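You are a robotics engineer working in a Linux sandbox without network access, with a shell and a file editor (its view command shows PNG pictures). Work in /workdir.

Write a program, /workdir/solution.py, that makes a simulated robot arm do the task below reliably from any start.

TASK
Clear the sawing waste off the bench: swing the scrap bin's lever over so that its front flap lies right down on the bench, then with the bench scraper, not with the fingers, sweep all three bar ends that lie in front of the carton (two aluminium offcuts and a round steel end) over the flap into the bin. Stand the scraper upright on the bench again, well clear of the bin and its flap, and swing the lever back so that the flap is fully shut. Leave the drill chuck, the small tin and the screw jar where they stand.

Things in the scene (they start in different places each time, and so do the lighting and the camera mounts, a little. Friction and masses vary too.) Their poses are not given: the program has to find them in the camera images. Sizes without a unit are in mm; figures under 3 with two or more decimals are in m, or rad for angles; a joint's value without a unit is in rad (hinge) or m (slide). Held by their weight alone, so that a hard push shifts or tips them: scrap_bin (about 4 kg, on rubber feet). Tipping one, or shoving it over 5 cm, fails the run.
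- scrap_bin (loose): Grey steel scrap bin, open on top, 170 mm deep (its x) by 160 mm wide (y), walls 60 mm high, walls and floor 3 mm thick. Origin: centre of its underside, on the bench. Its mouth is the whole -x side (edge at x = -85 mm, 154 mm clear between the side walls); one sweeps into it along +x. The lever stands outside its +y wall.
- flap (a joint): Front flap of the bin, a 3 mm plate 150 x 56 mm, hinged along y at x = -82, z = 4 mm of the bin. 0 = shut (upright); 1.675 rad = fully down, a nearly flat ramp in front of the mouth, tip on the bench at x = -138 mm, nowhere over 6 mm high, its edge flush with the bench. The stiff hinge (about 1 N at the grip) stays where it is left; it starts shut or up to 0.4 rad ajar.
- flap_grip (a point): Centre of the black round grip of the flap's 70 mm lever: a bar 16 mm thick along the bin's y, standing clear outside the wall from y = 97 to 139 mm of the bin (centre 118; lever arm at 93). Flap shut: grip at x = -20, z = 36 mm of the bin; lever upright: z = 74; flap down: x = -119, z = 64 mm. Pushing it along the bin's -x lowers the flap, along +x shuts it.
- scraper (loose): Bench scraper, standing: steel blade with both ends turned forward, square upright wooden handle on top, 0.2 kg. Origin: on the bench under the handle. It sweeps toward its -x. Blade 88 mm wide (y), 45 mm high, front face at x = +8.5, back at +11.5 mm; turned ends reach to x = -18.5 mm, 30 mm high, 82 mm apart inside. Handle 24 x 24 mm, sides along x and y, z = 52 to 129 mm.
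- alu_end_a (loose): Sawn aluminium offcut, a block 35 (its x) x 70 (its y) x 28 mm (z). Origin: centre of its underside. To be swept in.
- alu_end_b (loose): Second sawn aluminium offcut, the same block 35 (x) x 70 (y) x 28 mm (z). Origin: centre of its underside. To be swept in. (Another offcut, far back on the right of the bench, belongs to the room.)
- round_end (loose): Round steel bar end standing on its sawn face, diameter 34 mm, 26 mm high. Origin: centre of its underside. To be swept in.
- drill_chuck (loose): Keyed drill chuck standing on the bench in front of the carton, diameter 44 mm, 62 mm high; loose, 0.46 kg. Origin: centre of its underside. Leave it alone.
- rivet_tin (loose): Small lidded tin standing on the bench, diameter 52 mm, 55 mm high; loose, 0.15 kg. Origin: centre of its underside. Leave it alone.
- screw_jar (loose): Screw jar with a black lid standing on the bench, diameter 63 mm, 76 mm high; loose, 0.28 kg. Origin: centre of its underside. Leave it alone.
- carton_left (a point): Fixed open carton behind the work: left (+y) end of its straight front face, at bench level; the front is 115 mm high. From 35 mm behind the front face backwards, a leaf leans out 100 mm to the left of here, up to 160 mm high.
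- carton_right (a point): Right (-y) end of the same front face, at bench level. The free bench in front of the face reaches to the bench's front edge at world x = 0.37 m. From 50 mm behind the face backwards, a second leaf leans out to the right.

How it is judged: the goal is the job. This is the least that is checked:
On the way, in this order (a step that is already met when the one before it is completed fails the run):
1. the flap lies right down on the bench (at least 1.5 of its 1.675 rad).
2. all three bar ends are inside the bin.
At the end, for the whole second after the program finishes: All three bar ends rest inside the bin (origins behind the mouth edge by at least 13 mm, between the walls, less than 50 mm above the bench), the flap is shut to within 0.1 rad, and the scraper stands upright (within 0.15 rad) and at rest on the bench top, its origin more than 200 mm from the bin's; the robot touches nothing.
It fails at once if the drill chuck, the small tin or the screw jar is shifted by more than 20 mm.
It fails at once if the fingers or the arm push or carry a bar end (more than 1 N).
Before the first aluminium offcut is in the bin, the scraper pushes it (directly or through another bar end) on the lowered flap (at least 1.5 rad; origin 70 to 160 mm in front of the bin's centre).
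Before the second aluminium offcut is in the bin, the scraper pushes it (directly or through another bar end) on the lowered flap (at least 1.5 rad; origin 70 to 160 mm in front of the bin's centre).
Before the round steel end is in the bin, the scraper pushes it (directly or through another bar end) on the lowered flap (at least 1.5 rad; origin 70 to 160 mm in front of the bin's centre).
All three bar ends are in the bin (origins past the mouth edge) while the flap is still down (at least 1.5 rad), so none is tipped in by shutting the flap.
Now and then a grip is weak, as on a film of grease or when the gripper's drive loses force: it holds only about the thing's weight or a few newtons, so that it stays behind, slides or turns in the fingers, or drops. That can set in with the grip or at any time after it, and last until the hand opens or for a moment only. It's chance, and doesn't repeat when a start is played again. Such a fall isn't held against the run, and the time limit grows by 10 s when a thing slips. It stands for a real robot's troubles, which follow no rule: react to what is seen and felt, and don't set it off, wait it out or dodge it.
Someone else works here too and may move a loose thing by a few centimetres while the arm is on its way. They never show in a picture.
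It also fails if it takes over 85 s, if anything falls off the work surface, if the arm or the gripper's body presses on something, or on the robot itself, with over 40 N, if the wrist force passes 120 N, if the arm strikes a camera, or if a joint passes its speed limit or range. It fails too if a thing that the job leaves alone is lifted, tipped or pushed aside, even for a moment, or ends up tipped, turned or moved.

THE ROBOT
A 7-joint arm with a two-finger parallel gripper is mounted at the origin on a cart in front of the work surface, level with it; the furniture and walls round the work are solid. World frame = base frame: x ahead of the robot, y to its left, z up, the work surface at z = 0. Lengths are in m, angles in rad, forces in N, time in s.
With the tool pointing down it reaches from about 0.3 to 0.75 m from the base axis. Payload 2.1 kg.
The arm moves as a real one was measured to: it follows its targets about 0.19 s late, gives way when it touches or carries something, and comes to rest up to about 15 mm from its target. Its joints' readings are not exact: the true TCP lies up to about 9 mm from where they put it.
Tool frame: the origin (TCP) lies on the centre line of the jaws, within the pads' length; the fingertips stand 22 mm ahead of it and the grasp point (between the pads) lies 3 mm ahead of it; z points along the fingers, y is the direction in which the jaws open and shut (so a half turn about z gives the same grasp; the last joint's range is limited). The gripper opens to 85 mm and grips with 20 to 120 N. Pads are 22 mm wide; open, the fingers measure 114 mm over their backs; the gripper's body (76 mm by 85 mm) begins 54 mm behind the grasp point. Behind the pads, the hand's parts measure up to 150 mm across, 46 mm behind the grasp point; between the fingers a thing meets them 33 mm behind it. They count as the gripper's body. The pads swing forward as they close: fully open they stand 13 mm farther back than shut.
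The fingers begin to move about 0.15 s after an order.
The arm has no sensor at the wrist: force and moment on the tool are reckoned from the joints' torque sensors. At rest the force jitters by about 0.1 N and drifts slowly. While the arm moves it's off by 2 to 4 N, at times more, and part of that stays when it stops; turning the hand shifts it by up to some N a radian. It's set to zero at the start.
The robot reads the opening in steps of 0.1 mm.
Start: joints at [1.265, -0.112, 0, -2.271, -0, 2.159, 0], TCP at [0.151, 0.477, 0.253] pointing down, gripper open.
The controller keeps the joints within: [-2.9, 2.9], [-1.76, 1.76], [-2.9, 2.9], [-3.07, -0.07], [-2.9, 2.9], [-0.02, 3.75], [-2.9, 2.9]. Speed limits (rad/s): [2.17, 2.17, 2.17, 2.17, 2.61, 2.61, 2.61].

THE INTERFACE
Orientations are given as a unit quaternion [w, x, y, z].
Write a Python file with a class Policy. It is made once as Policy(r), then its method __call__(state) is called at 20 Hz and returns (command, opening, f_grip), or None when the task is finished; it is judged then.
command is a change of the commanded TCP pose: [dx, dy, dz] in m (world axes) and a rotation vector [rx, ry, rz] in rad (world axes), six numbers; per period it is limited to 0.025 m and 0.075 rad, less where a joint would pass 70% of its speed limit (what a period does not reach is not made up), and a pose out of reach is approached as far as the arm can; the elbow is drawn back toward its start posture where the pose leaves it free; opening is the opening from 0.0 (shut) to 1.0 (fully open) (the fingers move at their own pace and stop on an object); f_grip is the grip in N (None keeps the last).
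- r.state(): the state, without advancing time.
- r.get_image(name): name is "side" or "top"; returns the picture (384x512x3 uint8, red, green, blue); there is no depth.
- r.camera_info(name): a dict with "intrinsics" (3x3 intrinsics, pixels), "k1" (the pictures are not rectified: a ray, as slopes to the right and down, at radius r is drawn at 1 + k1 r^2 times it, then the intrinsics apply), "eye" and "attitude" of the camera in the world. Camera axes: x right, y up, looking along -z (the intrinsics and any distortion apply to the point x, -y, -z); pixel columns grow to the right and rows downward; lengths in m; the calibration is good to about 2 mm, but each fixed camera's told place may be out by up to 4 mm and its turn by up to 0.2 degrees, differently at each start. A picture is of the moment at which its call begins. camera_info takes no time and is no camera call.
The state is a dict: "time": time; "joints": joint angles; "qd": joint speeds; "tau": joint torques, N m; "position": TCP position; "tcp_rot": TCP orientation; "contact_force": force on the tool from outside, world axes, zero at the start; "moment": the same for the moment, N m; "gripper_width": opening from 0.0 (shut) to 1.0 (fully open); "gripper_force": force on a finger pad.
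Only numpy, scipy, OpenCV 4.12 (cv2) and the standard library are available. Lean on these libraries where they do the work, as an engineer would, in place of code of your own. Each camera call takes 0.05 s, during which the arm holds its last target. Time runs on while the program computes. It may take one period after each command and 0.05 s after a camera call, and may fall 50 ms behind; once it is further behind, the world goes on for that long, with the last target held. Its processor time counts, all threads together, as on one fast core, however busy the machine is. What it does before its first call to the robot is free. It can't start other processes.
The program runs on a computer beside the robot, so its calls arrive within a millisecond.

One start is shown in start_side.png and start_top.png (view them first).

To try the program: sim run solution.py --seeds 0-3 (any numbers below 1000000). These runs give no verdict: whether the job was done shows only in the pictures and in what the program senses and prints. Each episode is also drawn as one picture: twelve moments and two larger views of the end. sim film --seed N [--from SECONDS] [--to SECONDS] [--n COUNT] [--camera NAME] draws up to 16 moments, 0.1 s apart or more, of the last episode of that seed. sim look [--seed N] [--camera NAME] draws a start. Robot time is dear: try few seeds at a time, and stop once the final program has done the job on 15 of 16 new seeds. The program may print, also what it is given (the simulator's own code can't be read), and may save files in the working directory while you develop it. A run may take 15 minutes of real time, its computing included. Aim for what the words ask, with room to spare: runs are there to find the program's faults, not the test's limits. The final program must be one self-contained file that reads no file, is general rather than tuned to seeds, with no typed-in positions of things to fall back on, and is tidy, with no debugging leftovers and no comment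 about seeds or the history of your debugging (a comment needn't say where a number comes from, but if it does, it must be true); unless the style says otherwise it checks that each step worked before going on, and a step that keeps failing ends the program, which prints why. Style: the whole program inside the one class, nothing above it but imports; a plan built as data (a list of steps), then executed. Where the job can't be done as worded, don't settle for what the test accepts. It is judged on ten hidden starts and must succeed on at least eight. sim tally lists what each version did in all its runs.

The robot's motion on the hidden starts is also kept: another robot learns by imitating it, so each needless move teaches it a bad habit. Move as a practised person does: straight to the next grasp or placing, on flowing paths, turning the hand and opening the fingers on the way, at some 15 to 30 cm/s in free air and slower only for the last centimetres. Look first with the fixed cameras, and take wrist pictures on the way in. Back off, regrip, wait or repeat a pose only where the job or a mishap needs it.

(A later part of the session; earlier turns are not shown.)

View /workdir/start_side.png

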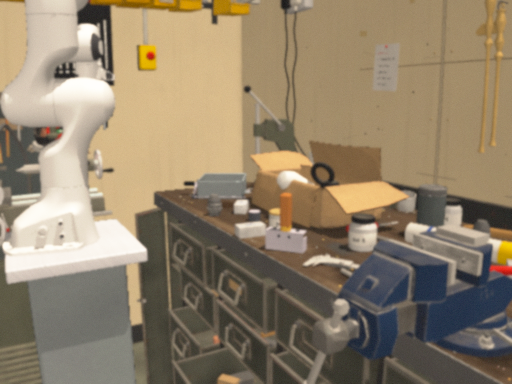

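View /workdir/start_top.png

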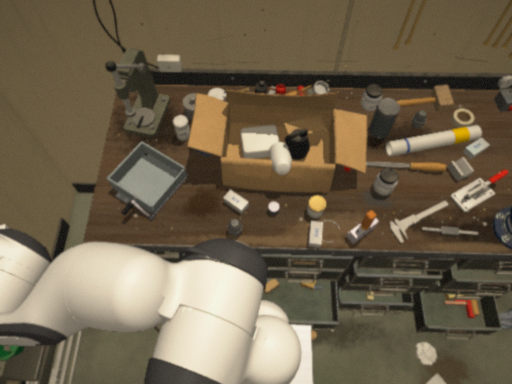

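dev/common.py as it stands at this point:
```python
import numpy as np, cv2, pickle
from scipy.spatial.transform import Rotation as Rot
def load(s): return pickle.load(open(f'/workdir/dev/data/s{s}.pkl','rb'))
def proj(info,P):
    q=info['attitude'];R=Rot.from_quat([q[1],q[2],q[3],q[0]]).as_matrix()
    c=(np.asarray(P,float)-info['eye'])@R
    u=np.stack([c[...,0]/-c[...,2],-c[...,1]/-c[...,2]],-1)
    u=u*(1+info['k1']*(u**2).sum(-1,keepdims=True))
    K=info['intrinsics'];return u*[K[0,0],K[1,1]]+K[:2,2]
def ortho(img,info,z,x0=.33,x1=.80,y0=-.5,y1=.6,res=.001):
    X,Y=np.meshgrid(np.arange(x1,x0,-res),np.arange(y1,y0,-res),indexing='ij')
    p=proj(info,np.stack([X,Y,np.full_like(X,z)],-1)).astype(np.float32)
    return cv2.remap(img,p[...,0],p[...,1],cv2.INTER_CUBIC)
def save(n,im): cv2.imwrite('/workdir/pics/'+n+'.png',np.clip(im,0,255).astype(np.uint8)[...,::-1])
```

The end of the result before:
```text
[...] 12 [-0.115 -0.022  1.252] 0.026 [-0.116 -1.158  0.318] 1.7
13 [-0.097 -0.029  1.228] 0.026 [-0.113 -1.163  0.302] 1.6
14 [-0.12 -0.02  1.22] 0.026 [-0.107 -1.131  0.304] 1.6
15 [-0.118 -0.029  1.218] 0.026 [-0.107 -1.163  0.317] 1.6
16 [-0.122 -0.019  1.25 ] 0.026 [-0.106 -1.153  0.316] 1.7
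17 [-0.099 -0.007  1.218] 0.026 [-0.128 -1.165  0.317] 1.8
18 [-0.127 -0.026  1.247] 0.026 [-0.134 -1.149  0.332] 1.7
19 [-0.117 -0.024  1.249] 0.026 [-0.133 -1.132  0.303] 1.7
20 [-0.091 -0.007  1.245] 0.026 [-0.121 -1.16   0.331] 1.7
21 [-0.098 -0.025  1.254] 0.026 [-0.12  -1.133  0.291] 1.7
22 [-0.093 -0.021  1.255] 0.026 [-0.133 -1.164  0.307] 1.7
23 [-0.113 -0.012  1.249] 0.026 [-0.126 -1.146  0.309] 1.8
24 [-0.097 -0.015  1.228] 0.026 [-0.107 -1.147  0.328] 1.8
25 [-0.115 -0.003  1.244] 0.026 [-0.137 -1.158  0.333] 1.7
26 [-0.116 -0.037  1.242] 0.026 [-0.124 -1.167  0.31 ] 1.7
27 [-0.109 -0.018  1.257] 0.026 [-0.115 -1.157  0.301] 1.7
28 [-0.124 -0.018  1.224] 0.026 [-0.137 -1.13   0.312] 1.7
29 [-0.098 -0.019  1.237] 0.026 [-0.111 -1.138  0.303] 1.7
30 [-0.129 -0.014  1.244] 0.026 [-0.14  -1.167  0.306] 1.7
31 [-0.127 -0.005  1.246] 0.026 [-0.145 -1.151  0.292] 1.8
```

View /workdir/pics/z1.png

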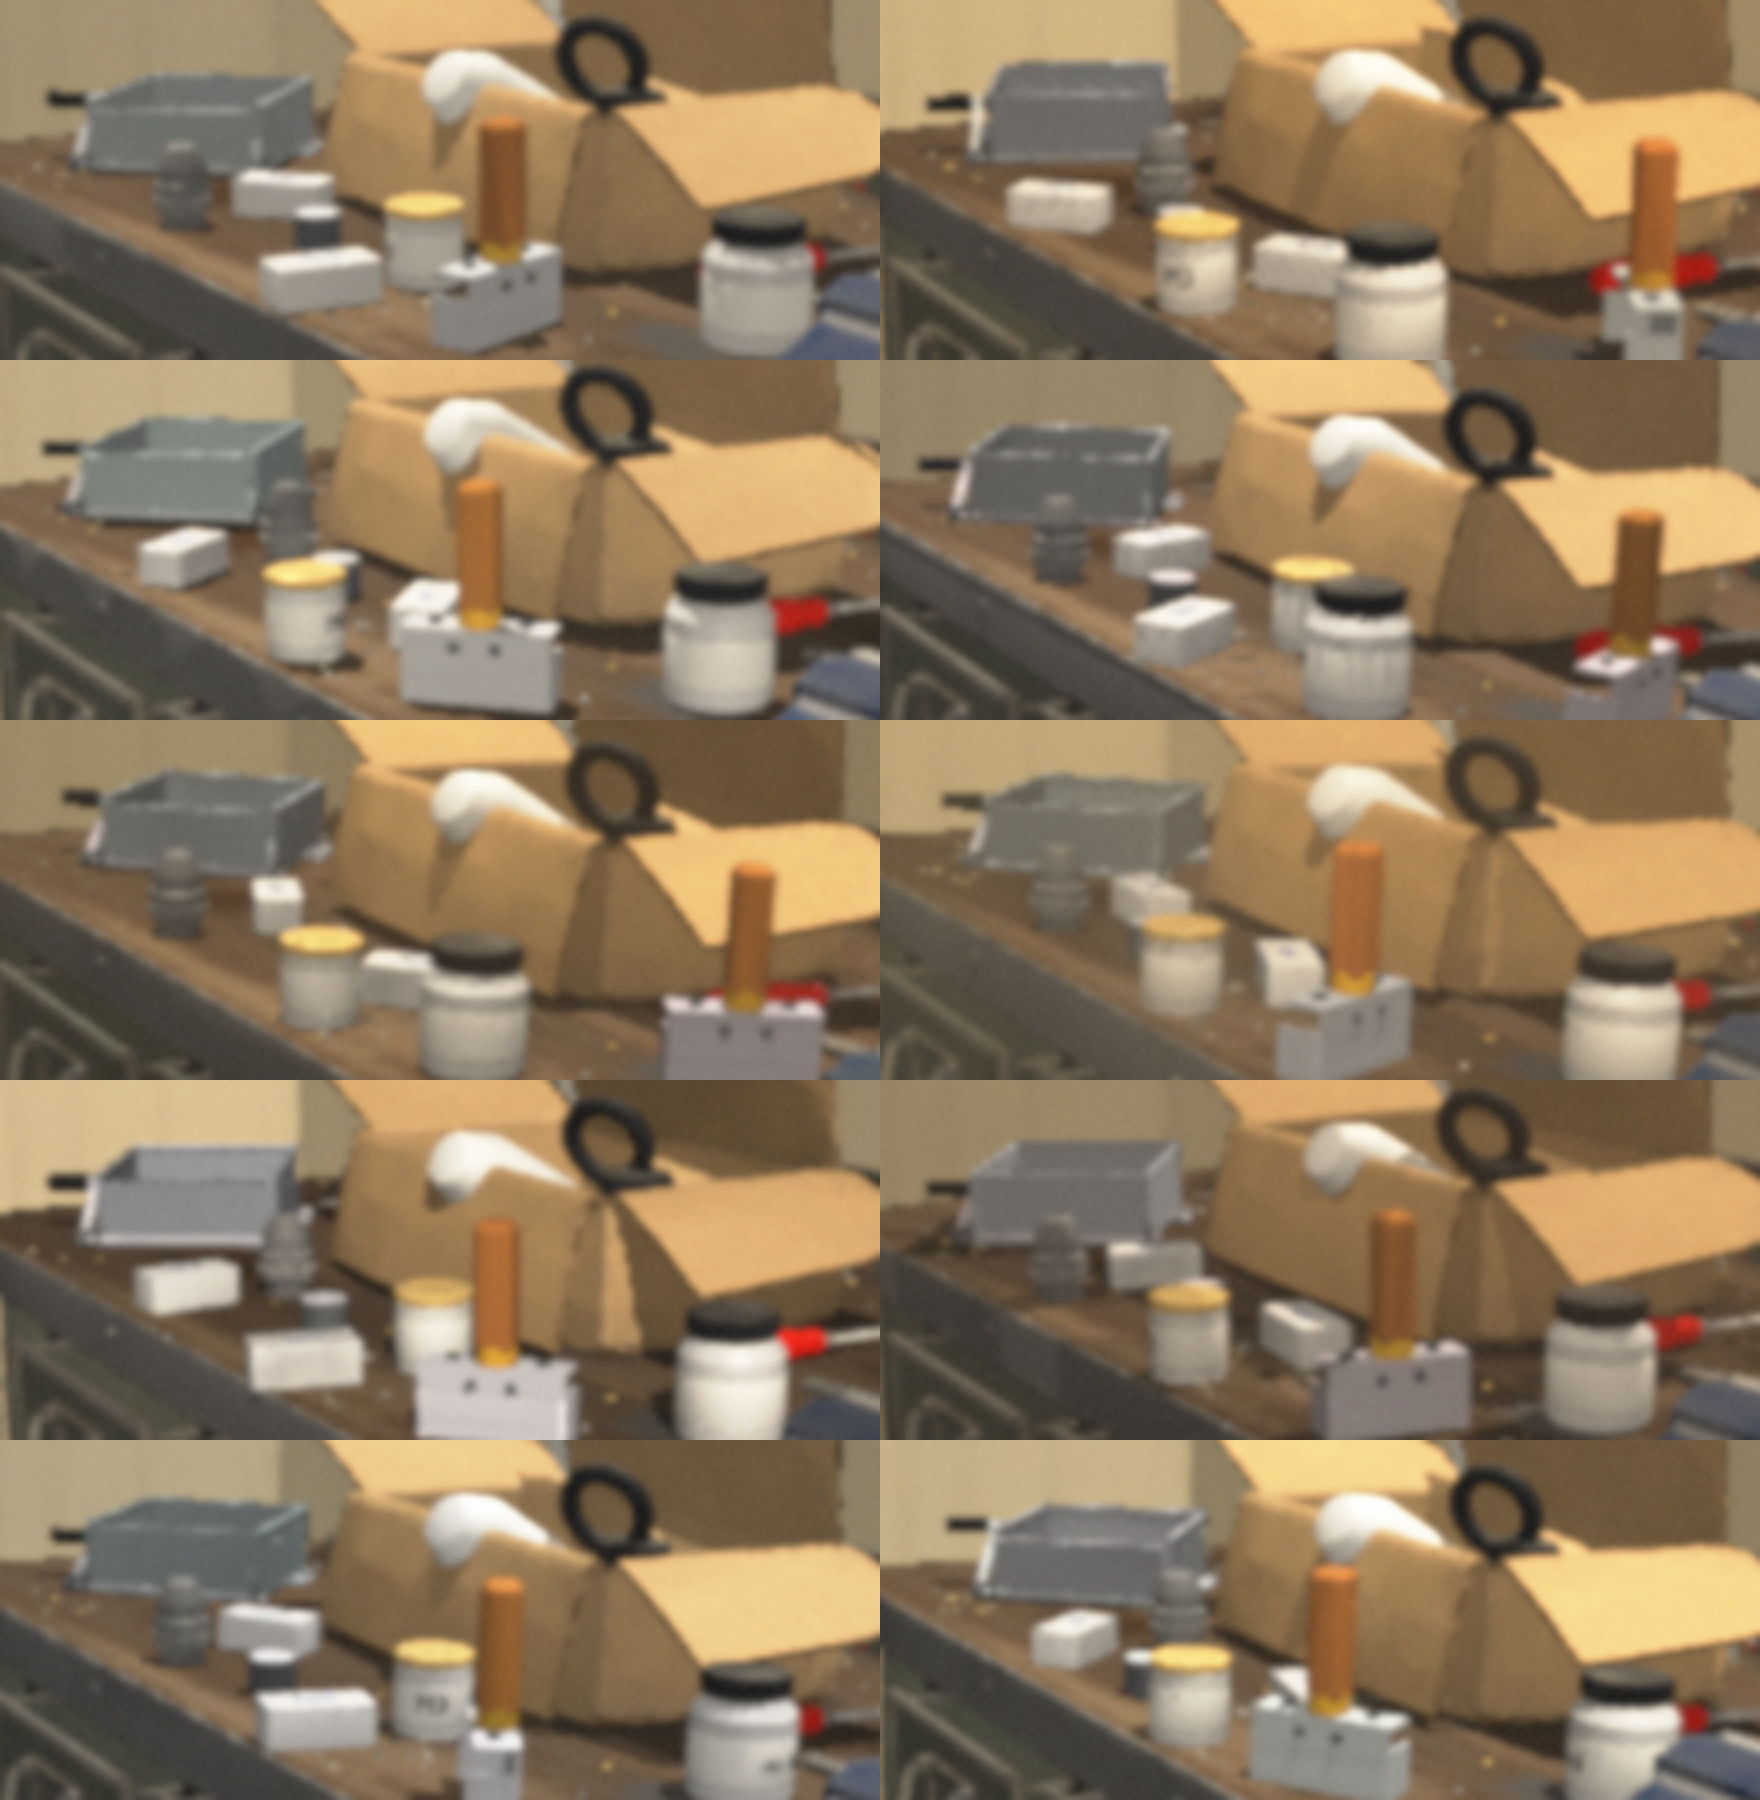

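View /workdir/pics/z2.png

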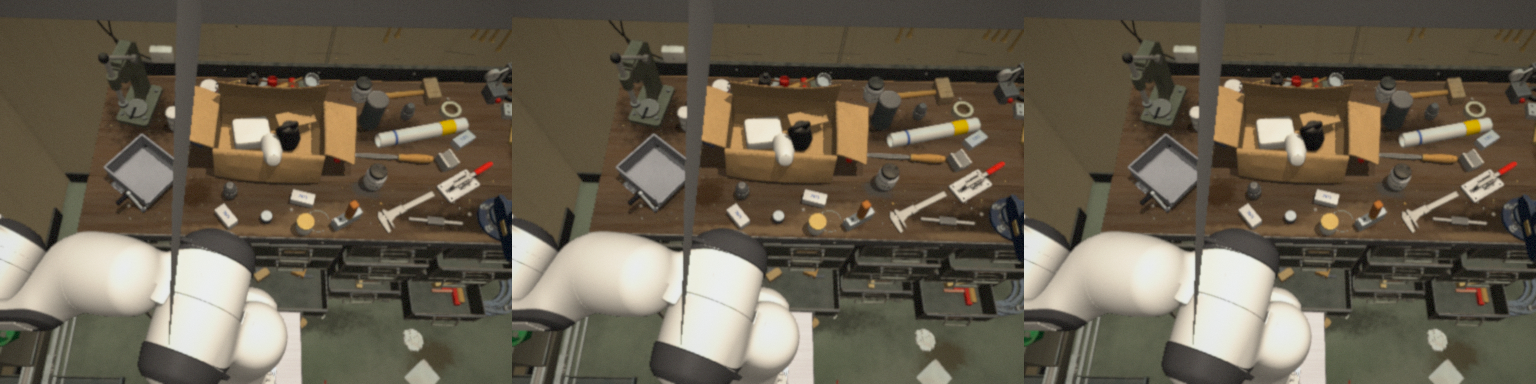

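```bash
cd /workdir/dev; python3 - <<'E'
from common import *
rows=[]
for s in [0,8,10,20,25,23,24]:
    d=load(s);im=d['top'][0].astype(np.float32)
    o=ortho(im,d['top_info'],0.0,res=.002)
    med=np.median(o[110:210,60:480].reshape(-1,3),0);print(med)
    L=np.log((cv2.GaussianBlur(o,(0,0),1).clip(0)+6)/(med+6))
    a=L[...,2]-L[...,0];b=L[...,1]-L[...,0];v=L.mean(-1)
    g=lambda x:np.repeat(x[...,None],3,2)
    rows.append(np.hstack([g(128+a*180),g(128+b*300),g(80+v*110)]))
save('z1',np.vstack(rows))
rows=[]
for s in [0,1,2,8,14,17,20,25,28,23,4,21]:
    d=load(s);im=np.mean(d['top'],0).astype(np.float32)
    rows.append(ortho(im,d['top_info'],0.045,x0=.36,x1=.66,y0=-.48,y1=-.22,res=.0006))
save('z2',np.vstack([np.hstack(rows[i:i+4]) for i in range(0,12,4)]))
E
```

View /workdir/pics/z1.png

View /workdir/pics/z2.png

```text
[93.46162 74.27236 54.7081 ]
[107.17655   79.937386  53.62864 ]
[95.80675 74.93971 55.56727]
[76.193436 61.058884 45.11587 ]
[83.56095  69.53792  52.337994]
[85.66246  64.974625 44.512665]
[98.705925 77.1192   57.501774]
```

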